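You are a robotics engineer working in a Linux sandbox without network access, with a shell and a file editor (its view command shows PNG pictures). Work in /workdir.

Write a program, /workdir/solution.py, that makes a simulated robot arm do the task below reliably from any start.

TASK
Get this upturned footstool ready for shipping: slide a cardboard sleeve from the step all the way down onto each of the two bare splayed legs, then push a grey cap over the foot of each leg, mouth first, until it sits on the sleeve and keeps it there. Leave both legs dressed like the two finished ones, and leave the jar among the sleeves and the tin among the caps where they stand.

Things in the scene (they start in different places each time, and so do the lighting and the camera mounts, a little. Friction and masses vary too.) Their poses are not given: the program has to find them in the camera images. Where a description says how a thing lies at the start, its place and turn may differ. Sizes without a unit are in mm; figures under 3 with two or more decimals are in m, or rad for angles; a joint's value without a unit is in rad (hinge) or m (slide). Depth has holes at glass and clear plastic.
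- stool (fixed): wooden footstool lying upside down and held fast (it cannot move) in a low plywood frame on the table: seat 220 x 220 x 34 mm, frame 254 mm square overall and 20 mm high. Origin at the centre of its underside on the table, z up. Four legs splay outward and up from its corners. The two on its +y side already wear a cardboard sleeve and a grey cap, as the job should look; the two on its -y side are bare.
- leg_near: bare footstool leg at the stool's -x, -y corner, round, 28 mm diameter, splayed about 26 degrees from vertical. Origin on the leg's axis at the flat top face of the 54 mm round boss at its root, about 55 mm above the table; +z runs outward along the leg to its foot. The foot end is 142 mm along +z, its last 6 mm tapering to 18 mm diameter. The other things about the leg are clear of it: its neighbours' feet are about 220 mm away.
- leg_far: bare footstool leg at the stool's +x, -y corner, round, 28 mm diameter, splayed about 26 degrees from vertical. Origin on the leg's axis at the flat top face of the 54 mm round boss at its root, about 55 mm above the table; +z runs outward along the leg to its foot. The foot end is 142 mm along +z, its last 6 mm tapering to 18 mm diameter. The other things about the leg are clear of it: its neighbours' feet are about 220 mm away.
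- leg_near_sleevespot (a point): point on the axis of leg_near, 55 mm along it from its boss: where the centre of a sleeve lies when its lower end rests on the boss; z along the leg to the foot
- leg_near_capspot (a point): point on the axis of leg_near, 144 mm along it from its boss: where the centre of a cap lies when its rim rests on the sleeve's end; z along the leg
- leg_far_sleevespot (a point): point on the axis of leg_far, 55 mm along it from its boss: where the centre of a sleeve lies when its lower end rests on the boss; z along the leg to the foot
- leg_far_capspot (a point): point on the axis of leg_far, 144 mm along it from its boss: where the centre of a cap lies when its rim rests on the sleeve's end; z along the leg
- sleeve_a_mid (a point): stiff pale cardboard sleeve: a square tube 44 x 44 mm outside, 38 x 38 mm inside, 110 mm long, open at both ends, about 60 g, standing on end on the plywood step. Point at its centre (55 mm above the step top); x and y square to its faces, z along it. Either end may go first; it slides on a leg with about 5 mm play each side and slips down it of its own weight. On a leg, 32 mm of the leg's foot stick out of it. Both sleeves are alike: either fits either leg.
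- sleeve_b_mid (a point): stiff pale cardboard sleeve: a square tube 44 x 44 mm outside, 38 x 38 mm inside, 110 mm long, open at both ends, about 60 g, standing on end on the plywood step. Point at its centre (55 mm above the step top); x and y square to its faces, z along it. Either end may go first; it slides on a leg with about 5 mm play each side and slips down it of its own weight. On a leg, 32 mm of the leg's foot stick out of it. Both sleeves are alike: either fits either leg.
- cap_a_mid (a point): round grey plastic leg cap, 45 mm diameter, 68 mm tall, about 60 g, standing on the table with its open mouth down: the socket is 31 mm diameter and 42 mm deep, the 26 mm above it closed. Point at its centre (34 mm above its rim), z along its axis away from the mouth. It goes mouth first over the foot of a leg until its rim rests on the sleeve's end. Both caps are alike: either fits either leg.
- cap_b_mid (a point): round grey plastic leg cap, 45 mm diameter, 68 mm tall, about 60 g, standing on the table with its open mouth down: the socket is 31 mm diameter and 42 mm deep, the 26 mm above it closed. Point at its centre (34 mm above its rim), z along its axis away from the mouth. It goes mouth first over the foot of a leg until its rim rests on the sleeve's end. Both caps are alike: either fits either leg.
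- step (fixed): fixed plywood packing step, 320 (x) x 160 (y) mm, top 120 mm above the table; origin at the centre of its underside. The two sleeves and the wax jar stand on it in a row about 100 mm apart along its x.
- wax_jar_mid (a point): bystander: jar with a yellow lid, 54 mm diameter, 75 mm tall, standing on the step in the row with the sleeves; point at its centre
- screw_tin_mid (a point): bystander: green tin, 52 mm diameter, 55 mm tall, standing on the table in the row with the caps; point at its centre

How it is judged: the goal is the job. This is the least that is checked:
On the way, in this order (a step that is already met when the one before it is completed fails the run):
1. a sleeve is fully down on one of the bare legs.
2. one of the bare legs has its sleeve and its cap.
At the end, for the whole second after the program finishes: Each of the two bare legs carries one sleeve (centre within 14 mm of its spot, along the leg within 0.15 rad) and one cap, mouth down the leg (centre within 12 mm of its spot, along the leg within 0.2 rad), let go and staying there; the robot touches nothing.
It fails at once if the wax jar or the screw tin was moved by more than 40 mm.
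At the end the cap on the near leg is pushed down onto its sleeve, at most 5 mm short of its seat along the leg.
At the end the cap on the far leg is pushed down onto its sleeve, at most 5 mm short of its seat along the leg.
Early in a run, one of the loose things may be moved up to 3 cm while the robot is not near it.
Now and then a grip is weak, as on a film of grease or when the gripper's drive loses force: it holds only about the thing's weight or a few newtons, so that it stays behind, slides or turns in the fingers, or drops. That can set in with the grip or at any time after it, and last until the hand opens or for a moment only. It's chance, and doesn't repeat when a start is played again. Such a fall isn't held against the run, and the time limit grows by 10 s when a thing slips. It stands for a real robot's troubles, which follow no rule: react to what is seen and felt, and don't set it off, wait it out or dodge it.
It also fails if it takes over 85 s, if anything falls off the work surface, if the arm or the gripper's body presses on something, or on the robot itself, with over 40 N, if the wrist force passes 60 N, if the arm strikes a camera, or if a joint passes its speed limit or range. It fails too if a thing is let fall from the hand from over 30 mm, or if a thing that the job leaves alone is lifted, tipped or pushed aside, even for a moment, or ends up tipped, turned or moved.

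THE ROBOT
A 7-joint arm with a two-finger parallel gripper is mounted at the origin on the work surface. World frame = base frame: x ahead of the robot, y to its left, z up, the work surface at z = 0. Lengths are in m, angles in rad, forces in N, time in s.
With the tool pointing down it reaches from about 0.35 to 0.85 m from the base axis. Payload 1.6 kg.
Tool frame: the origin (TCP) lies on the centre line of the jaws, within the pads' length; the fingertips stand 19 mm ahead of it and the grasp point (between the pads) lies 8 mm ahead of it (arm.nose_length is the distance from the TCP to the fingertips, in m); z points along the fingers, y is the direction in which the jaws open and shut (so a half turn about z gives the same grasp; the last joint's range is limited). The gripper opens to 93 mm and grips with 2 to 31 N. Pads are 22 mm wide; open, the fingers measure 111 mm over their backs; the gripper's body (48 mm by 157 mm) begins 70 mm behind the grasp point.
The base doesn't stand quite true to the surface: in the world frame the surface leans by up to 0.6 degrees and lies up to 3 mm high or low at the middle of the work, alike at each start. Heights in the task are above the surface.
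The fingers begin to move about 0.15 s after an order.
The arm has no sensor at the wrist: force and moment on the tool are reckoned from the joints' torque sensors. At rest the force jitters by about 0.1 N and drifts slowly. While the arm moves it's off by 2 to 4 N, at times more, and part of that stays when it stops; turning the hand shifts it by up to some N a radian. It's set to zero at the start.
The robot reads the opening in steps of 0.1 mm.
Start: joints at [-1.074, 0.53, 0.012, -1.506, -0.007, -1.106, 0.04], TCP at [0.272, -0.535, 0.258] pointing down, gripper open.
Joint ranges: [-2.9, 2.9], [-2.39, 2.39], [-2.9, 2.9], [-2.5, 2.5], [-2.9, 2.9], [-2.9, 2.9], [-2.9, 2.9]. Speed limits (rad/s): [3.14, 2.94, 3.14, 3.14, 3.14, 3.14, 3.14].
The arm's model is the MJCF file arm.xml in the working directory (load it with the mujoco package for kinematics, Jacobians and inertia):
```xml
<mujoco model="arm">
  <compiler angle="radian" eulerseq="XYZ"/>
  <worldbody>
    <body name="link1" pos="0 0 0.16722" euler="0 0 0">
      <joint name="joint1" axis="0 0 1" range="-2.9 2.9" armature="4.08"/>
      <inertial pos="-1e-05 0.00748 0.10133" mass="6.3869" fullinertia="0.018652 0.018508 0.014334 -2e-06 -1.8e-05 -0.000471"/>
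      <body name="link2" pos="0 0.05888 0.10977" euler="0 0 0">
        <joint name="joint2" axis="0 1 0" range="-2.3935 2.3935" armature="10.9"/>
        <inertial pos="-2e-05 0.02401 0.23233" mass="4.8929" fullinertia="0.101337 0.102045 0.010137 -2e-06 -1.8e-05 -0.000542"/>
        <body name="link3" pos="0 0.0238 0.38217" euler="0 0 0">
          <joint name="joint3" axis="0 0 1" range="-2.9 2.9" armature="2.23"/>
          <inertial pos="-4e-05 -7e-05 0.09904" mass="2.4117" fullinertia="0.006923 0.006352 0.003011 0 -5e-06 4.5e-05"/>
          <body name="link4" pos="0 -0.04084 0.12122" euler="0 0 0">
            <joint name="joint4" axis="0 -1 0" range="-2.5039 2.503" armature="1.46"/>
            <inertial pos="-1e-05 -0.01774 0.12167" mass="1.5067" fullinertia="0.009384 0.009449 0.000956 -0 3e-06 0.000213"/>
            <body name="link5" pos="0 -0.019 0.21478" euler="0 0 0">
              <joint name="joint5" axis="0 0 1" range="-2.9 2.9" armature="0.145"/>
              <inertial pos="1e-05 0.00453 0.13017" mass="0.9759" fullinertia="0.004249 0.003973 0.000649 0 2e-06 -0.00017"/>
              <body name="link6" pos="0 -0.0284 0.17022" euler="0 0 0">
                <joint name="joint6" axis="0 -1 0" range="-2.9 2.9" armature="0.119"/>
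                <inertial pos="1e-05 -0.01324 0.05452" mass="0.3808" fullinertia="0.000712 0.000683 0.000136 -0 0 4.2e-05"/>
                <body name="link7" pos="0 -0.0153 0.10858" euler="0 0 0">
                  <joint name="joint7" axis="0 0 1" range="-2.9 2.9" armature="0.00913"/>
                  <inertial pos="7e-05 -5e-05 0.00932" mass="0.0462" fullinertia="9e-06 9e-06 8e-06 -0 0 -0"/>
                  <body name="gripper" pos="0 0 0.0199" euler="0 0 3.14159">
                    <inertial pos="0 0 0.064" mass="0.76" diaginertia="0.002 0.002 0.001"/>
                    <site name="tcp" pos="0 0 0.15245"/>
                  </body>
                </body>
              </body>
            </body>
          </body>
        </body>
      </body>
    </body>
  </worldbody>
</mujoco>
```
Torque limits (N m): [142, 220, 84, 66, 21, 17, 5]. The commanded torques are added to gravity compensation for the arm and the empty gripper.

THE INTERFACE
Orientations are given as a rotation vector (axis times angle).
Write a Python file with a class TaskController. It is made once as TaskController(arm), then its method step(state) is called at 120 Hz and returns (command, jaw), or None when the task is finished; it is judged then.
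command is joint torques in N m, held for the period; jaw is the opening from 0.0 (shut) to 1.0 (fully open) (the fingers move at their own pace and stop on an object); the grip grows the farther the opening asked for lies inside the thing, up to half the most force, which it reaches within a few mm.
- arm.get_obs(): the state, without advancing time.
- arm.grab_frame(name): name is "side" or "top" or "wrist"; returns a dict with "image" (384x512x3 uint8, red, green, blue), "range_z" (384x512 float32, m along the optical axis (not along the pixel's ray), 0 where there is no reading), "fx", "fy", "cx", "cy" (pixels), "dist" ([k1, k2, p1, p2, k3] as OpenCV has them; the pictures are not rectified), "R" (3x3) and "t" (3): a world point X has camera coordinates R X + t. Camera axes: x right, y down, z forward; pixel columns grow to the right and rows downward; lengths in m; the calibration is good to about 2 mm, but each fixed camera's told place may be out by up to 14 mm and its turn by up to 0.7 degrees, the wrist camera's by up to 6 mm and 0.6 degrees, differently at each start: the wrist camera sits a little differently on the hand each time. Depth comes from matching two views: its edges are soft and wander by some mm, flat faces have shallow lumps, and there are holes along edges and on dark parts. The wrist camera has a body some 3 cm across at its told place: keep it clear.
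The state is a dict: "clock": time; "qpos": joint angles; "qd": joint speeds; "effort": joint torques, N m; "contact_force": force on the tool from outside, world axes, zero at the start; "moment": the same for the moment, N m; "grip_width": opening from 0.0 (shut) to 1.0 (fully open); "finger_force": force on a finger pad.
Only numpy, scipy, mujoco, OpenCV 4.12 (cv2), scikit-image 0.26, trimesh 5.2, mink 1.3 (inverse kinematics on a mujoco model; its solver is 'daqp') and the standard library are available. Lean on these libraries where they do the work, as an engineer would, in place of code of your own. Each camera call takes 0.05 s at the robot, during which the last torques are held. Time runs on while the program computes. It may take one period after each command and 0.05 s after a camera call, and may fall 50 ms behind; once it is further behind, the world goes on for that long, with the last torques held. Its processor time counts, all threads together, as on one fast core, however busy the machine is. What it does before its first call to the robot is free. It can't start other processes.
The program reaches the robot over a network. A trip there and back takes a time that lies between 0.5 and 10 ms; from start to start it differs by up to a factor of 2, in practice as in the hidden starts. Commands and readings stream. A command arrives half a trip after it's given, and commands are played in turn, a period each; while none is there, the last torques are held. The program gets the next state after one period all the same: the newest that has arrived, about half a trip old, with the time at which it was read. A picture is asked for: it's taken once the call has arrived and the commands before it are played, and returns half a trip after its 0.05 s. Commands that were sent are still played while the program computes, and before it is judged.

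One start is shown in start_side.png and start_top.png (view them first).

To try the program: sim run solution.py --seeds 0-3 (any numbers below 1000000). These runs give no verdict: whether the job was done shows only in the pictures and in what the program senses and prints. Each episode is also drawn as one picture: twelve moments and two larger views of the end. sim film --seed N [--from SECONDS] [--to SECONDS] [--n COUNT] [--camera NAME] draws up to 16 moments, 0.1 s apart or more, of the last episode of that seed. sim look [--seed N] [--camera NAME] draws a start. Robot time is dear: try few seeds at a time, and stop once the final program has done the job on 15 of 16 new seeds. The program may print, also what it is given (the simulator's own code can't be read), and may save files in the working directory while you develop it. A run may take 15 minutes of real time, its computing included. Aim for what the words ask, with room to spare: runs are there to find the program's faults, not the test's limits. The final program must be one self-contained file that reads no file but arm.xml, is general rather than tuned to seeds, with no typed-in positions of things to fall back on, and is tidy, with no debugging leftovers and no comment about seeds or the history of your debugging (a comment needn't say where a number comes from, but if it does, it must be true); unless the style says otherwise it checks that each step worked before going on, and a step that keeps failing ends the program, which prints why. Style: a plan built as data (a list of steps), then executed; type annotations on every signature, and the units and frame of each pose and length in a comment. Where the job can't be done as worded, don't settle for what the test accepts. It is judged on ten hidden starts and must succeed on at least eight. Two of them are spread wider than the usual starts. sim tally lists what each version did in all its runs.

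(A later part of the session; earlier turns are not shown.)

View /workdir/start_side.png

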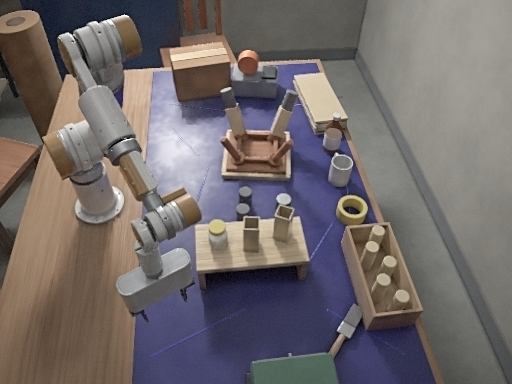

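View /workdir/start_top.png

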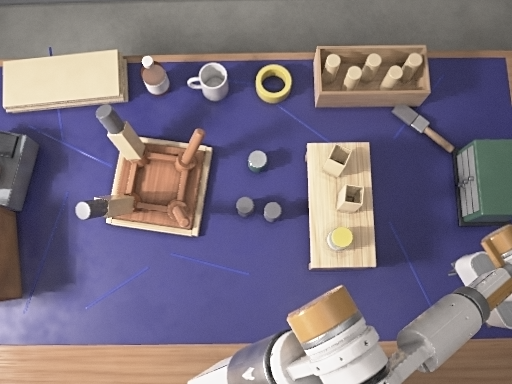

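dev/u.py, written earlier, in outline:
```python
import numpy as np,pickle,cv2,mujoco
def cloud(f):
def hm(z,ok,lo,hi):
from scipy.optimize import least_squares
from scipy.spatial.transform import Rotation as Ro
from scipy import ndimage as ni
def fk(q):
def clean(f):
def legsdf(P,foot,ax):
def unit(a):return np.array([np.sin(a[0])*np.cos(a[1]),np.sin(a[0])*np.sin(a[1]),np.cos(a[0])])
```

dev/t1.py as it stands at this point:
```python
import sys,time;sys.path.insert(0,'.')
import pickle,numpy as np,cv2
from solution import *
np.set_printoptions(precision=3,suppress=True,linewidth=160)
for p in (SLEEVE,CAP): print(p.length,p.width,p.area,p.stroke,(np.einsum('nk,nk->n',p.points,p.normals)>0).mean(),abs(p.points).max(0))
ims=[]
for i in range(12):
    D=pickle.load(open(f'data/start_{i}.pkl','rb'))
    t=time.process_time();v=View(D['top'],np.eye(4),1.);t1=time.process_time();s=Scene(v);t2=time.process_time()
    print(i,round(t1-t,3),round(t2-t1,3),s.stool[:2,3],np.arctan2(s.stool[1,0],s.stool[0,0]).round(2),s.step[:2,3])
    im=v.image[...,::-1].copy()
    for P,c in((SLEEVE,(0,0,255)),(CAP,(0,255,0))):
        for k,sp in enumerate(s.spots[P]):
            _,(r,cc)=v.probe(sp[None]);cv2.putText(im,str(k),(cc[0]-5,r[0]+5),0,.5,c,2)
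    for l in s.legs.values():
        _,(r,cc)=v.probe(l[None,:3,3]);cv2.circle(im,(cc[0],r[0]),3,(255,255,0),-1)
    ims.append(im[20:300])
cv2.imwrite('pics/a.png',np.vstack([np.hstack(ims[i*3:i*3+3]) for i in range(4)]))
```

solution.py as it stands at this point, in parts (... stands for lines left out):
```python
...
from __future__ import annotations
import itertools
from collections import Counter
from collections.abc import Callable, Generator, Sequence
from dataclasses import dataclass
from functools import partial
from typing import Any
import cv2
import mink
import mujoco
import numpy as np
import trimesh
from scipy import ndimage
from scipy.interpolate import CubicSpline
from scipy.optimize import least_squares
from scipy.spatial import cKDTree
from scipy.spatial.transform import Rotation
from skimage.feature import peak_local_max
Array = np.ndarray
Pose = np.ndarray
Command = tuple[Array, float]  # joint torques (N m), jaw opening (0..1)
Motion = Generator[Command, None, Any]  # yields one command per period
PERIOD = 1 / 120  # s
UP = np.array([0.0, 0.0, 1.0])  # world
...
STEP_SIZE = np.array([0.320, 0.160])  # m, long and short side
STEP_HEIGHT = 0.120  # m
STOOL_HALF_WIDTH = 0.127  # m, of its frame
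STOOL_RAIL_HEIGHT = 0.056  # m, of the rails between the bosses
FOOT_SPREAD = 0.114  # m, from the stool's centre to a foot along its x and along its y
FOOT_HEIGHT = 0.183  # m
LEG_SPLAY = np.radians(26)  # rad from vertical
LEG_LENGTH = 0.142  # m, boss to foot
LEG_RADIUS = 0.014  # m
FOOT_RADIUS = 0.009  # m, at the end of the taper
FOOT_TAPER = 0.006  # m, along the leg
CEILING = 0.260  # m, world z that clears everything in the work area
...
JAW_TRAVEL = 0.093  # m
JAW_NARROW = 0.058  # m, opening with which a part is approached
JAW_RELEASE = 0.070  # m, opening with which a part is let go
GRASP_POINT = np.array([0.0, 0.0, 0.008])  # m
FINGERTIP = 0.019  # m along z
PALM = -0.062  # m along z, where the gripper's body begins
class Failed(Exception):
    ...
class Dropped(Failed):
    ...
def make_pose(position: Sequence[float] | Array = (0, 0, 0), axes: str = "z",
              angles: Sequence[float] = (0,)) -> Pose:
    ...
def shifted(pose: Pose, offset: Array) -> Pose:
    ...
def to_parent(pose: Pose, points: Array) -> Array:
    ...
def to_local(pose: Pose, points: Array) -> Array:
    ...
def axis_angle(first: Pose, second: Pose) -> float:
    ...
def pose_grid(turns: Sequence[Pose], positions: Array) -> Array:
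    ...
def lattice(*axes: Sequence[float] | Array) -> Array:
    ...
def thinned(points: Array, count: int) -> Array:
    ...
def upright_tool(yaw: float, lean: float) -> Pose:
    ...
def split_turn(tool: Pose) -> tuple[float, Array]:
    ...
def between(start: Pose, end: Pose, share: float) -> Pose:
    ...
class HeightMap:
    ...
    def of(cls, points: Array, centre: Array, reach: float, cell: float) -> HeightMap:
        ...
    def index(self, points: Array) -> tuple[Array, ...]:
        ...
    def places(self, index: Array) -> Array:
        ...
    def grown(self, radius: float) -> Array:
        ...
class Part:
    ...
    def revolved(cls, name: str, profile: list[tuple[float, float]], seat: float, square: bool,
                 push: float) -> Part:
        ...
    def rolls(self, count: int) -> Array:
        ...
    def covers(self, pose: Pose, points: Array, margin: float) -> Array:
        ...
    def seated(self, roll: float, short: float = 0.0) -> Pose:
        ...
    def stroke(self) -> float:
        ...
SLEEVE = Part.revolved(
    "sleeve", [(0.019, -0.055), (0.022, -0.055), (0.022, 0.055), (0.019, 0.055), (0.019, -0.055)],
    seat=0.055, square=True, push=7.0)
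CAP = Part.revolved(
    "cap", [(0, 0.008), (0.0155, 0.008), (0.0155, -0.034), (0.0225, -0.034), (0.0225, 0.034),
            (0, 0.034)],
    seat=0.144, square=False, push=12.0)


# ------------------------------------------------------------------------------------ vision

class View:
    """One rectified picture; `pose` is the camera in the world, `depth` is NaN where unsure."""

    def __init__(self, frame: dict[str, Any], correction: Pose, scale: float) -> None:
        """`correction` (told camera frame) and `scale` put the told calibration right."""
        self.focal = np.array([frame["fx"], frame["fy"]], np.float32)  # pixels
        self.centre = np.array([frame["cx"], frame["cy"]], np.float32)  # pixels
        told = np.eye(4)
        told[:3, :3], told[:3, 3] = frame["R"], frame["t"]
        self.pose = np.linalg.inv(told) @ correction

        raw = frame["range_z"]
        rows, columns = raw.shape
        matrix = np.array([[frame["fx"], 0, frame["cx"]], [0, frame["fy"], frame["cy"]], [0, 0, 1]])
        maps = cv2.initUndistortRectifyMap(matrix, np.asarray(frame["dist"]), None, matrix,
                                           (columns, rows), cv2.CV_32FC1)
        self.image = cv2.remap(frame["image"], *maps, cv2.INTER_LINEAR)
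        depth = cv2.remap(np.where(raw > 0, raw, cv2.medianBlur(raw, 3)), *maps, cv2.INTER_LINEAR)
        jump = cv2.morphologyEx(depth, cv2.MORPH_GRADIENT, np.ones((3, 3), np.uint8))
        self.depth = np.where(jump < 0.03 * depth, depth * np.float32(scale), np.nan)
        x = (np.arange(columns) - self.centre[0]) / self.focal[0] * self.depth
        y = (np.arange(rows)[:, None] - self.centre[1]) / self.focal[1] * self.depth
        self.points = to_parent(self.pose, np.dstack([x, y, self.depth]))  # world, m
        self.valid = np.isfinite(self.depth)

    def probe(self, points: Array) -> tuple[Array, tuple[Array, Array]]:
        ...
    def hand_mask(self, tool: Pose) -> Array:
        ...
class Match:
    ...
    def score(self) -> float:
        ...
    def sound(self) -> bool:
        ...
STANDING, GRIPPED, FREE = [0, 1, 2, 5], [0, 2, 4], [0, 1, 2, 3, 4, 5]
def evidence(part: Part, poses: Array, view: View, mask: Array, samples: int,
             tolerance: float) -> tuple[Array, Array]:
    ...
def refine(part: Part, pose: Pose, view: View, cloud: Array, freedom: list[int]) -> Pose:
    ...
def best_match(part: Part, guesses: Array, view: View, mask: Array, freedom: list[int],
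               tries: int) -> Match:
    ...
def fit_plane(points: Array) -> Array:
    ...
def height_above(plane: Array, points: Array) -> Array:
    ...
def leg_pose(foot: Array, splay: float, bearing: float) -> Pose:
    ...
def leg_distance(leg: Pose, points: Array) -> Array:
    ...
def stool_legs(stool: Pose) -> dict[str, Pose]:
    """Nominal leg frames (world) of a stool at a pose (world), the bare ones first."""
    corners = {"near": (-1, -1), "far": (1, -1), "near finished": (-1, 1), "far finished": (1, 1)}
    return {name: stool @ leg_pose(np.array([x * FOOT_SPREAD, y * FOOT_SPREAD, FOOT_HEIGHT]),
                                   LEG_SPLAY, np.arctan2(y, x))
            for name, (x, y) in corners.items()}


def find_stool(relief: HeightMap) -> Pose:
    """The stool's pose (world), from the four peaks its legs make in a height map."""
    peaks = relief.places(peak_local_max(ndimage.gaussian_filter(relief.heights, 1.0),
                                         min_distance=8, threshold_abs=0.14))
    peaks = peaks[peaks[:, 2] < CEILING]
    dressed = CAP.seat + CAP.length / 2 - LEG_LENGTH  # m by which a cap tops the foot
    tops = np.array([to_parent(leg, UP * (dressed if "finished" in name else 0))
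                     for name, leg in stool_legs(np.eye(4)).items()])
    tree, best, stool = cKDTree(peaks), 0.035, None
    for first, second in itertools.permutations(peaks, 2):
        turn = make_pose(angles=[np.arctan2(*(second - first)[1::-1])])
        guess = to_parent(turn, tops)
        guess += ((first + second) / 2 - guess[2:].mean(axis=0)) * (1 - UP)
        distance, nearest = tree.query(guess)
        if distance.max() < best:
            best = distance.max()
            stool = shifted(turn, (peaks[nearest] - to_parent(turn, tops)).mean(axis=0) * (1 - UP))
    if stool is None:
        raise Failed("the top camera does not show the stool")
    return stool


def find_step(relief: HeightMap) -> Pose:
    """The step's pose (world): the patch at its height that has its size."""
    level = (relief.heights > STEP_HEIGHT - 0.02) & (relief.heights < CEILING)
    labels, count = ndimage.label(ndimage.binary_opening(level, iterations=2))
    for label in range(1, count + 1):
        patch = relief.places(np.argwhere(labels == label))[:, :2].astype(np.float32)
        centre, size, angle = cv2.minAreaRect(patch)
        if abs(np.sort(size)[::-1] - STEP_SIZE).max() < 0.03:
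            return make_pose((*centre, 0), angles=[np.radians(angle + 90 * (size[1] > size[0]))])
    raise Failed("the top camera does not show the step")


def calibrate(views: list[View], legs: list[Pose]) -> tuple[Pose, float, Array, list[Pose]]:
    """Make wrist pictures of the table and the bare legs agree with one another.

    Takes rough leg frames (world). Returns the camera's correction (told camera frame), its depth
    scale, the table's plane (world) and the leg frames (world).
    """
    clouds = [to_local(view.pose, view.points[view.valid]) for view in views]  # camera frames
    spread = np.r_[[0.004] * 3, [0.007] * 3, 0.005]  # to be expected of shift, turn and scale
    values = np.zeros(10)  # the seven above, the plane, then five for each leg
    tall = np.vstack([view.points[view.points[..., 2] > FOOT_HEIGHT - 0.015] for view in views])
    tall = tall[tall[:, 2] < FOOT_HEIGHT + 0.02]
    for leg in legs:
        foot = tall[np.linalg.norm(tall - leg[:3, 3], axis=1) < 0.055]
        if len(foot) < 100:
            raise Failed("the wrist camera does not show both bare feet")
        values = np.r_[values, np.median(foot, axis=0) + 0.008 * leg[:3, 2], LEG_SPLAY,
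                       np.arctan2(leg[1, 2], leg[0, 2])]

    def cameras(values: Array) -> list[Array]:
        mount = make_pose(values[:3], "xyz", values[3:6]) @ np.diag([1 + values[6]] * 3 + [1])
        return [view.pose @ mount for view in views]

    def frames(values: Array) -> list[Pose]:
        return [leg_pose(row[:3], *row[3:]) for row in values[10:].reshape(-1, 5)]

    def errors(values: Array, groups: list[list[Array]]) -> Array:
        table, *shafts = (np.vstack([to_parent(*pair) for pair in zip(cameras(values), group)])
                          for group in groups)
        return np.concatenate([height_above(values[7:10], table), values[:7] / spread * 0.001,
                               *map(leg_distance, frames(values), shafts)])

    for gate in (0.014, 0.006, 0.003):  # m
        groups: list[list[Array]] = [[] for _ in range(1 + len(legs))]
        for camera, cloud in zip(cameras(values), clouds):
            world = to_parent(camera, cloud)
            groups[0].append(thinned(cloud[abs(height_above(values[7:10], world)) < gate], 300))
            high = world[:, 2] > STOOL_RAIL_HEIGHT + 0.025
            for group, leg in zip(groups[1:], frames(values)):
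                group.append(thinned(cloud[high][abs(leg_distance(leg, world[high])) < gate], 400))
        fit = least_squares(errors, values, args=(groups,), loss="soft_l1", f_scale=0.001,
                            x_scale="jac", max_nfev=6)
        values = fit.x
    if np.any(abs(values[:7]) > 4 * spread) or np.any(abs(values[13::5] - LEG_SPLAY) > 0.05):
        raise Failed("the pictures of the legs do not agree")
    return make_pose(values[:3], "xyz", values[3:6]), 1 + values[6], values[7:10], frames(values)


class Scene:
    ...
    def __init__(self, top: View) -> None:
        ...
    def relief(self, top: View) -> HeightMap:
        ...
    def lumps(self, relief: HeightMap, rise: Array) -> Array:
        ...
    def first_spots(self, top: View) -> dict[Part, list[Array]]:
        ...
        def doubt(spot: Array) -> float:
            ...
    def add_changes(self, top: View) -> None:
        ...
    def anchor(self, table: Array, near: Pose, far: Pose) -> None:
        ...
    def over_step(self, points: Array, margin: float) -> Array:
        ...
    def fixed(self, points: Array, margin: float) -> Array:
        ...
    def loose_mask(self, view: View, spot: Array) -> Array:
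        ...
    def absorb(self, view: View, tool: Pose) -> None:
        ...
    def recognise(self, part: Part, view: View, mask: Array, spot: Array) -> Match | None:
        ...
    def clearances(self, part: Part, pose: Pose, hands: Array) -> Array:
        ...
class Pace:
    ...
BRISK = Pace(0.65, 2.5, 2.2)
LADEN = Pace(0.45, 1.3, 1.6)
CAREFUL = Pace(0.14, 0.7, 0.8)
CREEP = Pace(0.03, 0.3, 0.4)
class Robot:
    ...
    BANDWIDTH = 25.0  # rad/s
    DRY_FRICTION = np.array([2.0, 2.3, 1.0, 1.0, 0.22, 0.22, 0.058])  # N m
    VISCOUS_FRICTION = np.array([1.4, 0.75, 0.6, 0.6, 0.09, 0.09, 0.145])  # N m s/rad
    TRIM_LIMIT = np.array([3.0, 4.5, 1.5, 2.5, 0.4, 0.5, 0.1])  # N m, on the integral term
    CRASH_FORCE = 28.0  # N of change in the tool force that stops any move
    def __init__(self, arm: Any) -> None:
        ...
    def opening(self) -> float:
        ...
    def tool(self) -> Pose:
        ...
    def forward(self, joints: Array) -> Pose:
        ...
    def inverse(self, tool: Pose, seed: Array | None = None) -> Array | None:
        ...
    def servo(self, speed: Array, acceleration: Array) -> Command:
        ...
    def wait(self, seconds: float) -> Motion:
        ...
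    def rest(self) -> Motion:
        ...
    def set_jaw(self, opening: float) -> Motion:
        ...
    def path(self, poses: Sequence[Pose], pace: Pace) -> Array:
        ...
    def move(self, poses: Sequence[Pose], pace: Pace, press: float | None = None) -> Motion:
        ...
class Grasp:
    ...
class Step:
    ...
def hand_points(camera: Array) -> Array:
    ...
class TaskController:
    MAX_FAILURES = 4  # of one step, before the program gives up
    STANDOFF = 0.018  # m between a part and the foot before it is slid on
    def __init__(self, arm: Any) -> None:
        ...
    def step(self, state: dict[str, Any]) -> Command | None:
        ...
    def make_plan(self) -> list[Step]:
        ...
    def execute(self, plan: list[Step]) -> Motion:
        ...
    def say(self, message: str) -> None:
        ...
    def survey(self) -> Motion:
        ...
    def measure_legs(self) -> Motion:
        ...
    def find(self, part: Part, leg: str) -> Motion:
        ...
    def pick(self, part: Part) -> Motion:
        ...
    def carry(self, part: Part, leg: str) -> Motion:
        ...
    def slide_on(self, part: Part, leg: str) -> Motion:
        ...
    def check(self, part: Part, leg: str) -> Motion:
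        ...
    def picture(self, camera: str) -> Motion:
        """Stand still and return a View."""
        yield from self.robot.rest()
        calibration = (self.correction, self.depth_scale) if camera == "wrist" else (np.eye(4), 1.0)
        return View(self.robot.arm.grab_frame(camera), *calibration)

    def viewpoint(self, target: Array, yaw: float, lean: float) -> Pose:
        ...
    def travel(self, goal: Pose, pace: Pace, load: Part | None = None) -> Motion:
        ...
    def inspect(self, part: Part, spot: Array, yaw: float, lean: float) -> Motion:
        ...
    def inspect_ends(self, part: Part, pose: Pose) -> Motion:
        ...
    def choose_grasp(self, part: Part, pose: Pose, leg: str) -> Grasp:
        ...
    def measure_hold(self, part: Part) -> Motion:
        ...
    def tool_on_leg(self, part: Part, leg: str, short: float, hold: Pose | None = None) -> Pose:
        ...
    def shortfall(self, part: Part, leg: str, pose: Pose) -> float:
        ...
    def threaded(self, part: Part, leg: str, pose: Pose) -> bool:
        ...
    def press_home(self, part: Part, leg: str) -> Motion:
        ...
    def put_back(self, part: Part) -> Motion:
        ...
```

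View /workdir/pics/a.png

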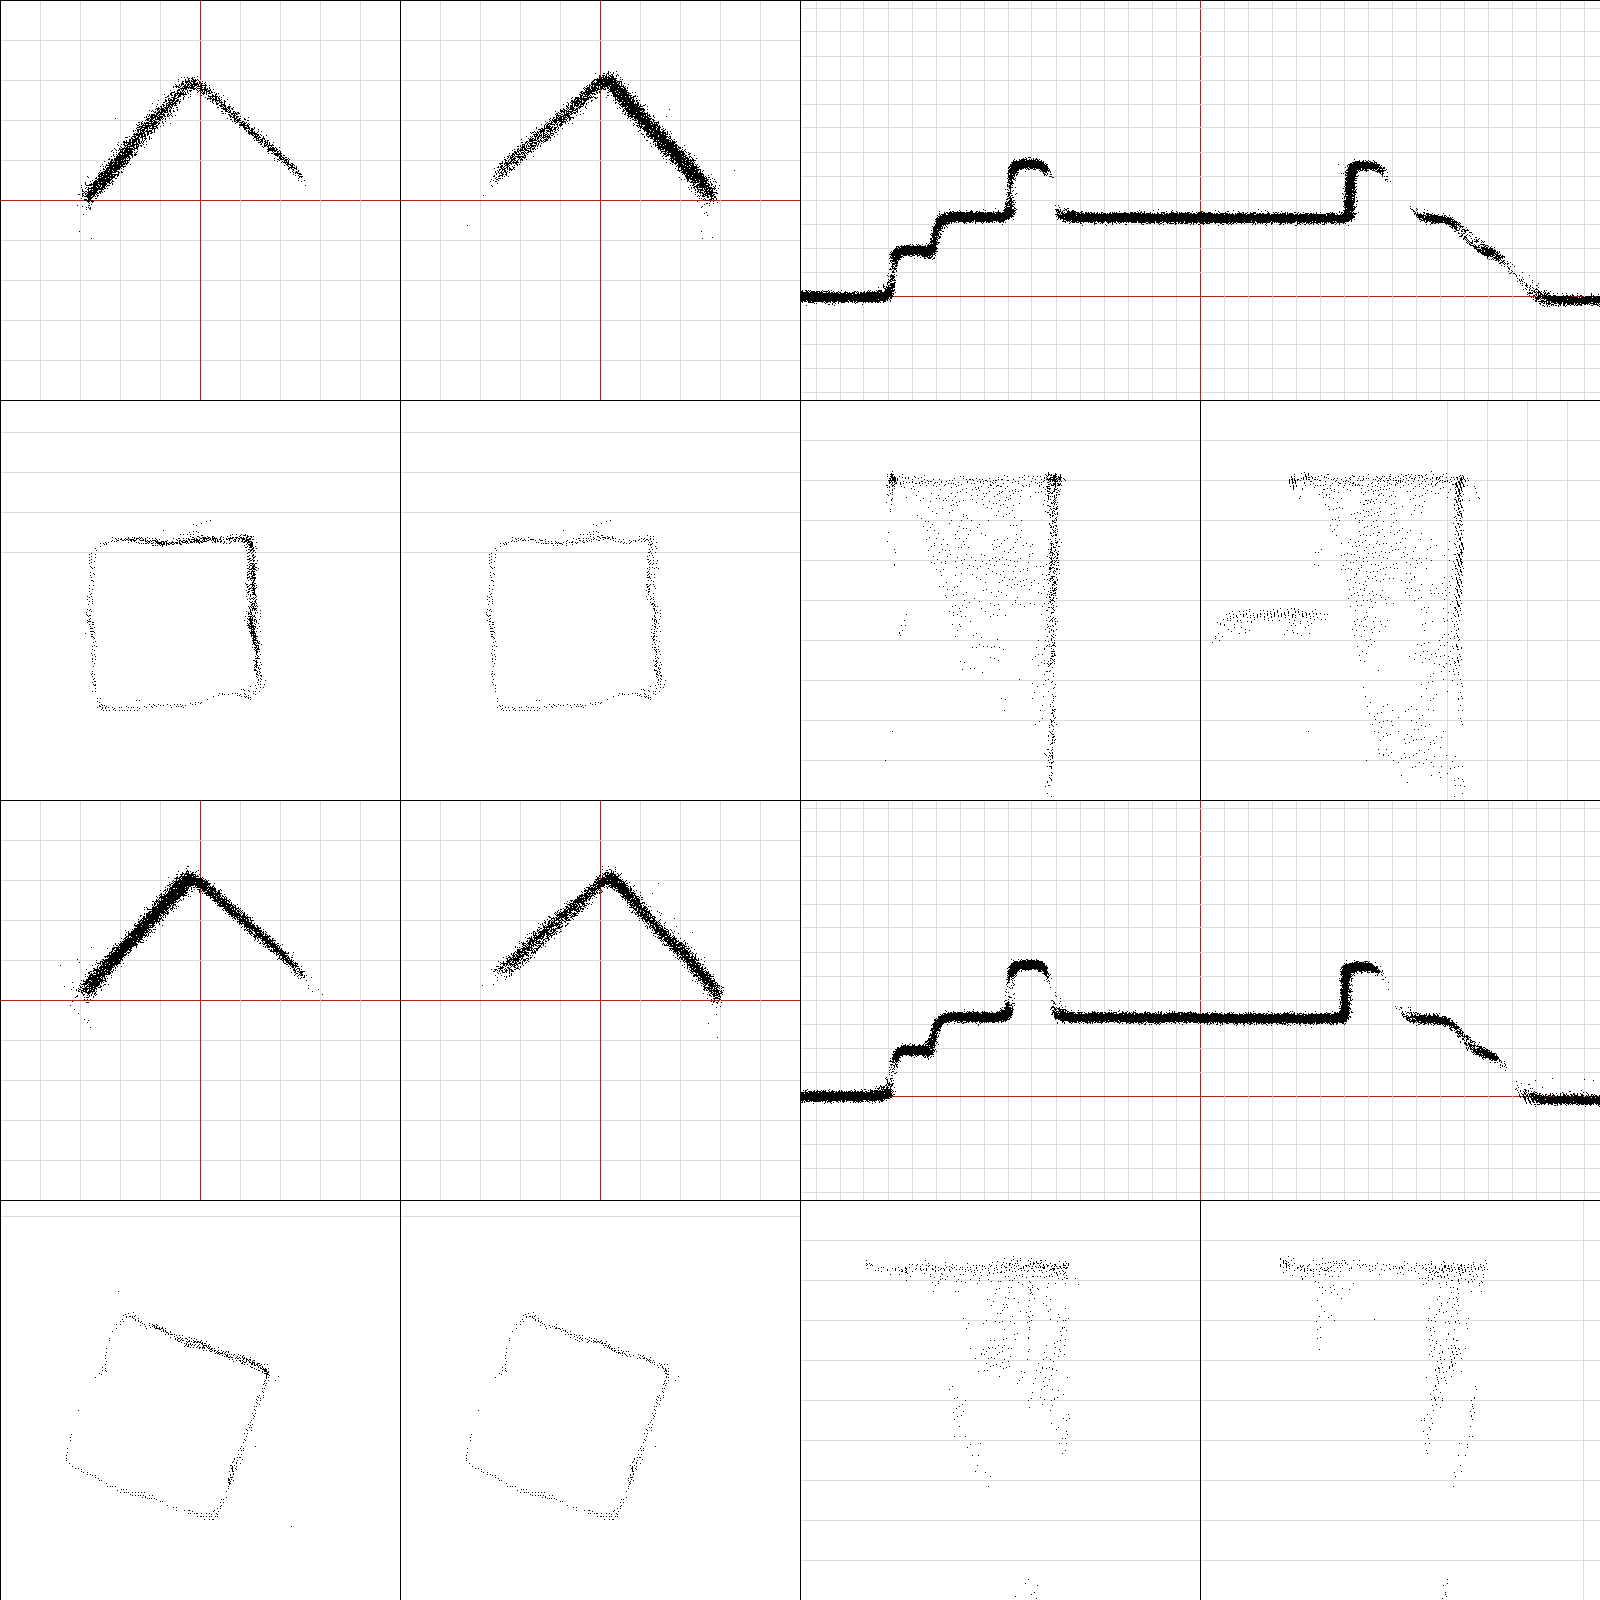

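```bash
cd /workdir; cat > dev/t2.py <<'E'
import sys,time;sys.path.insert(0,'.')
import pickle,numpy as np,cv2
from solution import *
from u import hm
ims=[]
for i in (1,4,5,11):
    D=pickle.load(open(f'data/start_{i}.pkl','rb'));v=View(D['top'],np.eye(4),1.)
    s=Scene.__new__(Scene);s.top_error=np.zeros(3);r=s.relief(v);H=r.heights[270:,70:380][::-1,::-1]
    ims.append(cv2.resize(hm(H,H>-1,0,.25),None,fx=3,fy=3,interpolation=0))
cv2.imwrite('pics/a.png',np.vstack([np.hstack(ims[:2]),np.hstack(ims[2:])]))
E
python dev/t2.py
```

View /workdir/pics/a.png

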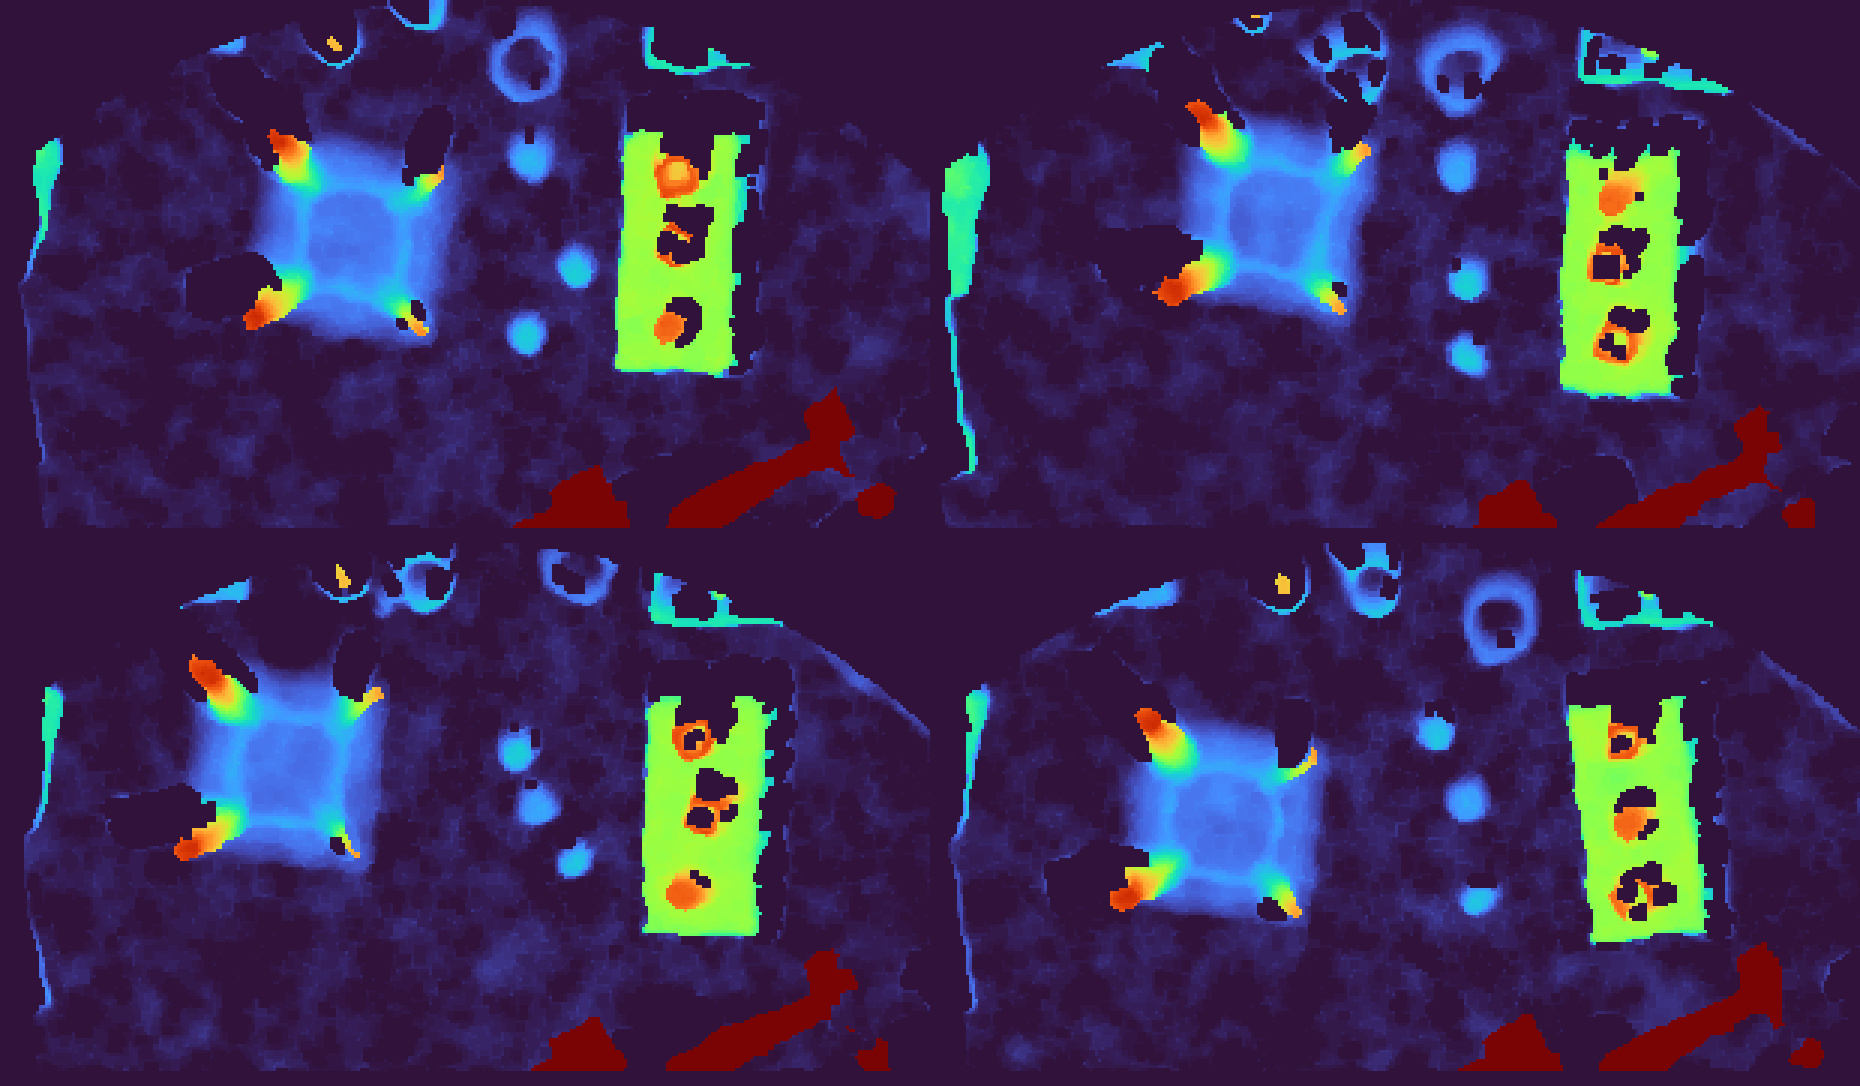

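```bash
cd /workdir; cat > dev/ed.py <<'E'
import re
def sub(a,b,f='/workdir/solution.py'):
    s=open(f).read();assert s.count(a)==1,(s.count(a),a);open(f,'w').write(s.replace(a,b))
def between(a,b,new,f='/workdir/solution.py'):
    s=open(f).read();assert s.count(a)==1,(s.count(a),a);i=s.index(a);j=s.index(b,i);open(f,'w').write(s[:i]+new+s[j:])
E
cat > dev/e1.py <<'E'
from ed import *
sub('''    def __init__(self, frame: dict[str, Any], correction: Pose, scale: float) -> None:
        """`correction` (told camera frame) and `scale` put the told calibration right."""
''','''    def __init__(self, frame: dict[str, Any], correction: Pose, scale: float, edge: float) -> None:
        """`correction` (told camera frame) and `scale` put the told calibration right.

        Readings are dropped where the depth jumps by more than the share `edge` of itself.
        """
''')
sub("jump < 0.03 * depth","jump < edge * depth")
sub('''        calibration = (self.correction, self.depth_scale) if camera == "wrist" else (np.eye(4), 1.0)
        return View(self.robot.arm.grab_frame(camera), *calibration)
''','''        frame = self.robot.arm.grab_frame(camera)
        if camera == "wrist":
            return View(frame, self.correction, self.depth_scale, edge=0.03)
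        return View(frame, np.eye(4), 1.0, edge=0.1)
''')
between('def find_stool(','def calibrate(','''def find_stool(relief: HeightMap) -> Pose:
    """The stool's pose (world): where the ridges of its four legs fit a height map best."""
    ridge = np.array([to_parent(leg, np.array([0.012, 0, along]) + ("finished" in name) * extra)
                      for name, leg in stool_legs(np.eye(4)).items()
                      for along, extra in ((-0.005, np.array([0, 0, 0.04])), (-0.04, 0.015 * UP),
                                           (-0.075, 0 * UP))])
    seat = lattice([-0.04, 0.04], [-0.04, 0.04], [0.036])
    tree = cKDTree(relief.places(np.argwhere(relief.heights > 0.02)))

    def misfit(place: Array) -> Array:
        model = to_parent(make_pose((*place[:2], 0), angles=place[2:]), np.vstack([ridge, seat]))
        return np.minimum(tree.query(model)[0], 0.04)

    peaks = relief.places(peak_local_max(ndimage.gaussian_filter(relief.grown(0.008), 1.5),
                                         min_distance=8, threshold_abs=0.16))[:, :2]
    guesses = []
    for first, second in itertools.permutations(peaks, 2):  # as the two finished legs
        along = (second - first) / np.linalg.norm(second - first)
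        centre = (first + second) / 2 + FOOT_SPREAD * np.array([along[1], -along[0]])
        guesses.append(np.r_[centre, np.arctan2(along[1], along[0])])
    if guesses:
        fit = least_squares(misfit, min(guesses, key=lambda place: misfit(place).sum()),
                            x_scale=[1, 1, 8], max_nfev=15)
        if fit.fun.mean() < 0.012:
            return make_pose((*fit.x[:2], 0), angles=fit.x[2:])
    raise Failed("the top camera does not show the stool")


def find_step(relief: HeightMap) -> Pose:
    """The step's pose (world): the patch at its height that has its size."""
    level = (relief.heights > STEP_HEIGHT - 0.02) & (relief.heights < CEILING)
    labels, count = ndimage.label(ndimage.binary_opening(level, iterations=2))
    for label in range(1, count + 1):
        patch = relief.places(np.argwhere(labels == label))[:, :2].astype(np.float32)
        centre, size, angle = cv2.minAreaRect(patch)
        if abs(np.sort(size)[::-1] - STEP_SIZE).max() < 0.05:
            return make_pose((*centre, 0), angles=[np.radians(angle + 90 * (size[1] > size[0]))])
    raise Failed("the top camera does not show the step")


''')
E
python dev/e1.py; sed -i 's/np.eye(4),1.)/np.eye(4),1.,.1)/' dev/t1.py dev/t2.py; python dev/t1.py
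```

View /workdir/pics/a.png

```text
0.11 0.044 0.037064 0.142 0.54925 [0.022 0.022 0.055]
0.068 0.045 0.01686563205663769 0.032 0.71825 [0.022 0.022 0.034]
0 0.015 0.067 [0.592 0.162] -0.23 [ 0.538 -0.349]
1 0.011 0.066 [0.583 0.146] -0.15 [ 0.566 -0.284]
2 0.013 0.068 [0.513 0.229] 0.03 [ 0.541 -0.388]
3 0.01 0.065 [0.534 0.21 ] 0.17 [ 0.542 -0.292]
4 0.01 0.059 [0.616 0.153] -0.2 [ 0.537 -0.303]
5 0.008 0.065 [0.606 0.23 ] -0.14 [ 0.539 -0.32 ]
6 0.009 0.062 [0.586 0.207] -0.05 [ 0.513 -0.362]
7 0.009 0.067 [0.577 0.235] -0.07 [ 0.521 -0.337]
8 0.008 0.058 [0.538 0.173] 0.05 [ 0.524 -0.335]
9 0.01 0.054 [0.549 0.244] 0.1 [ 0.532 -0.278]
10 0.008 0.058 [0.531 0.155] -0.16 [ 0.456 -0.269]
11 0.011 0.056 [0.525 0.22 ] -0.1 [ 0.533 -0.324]
```

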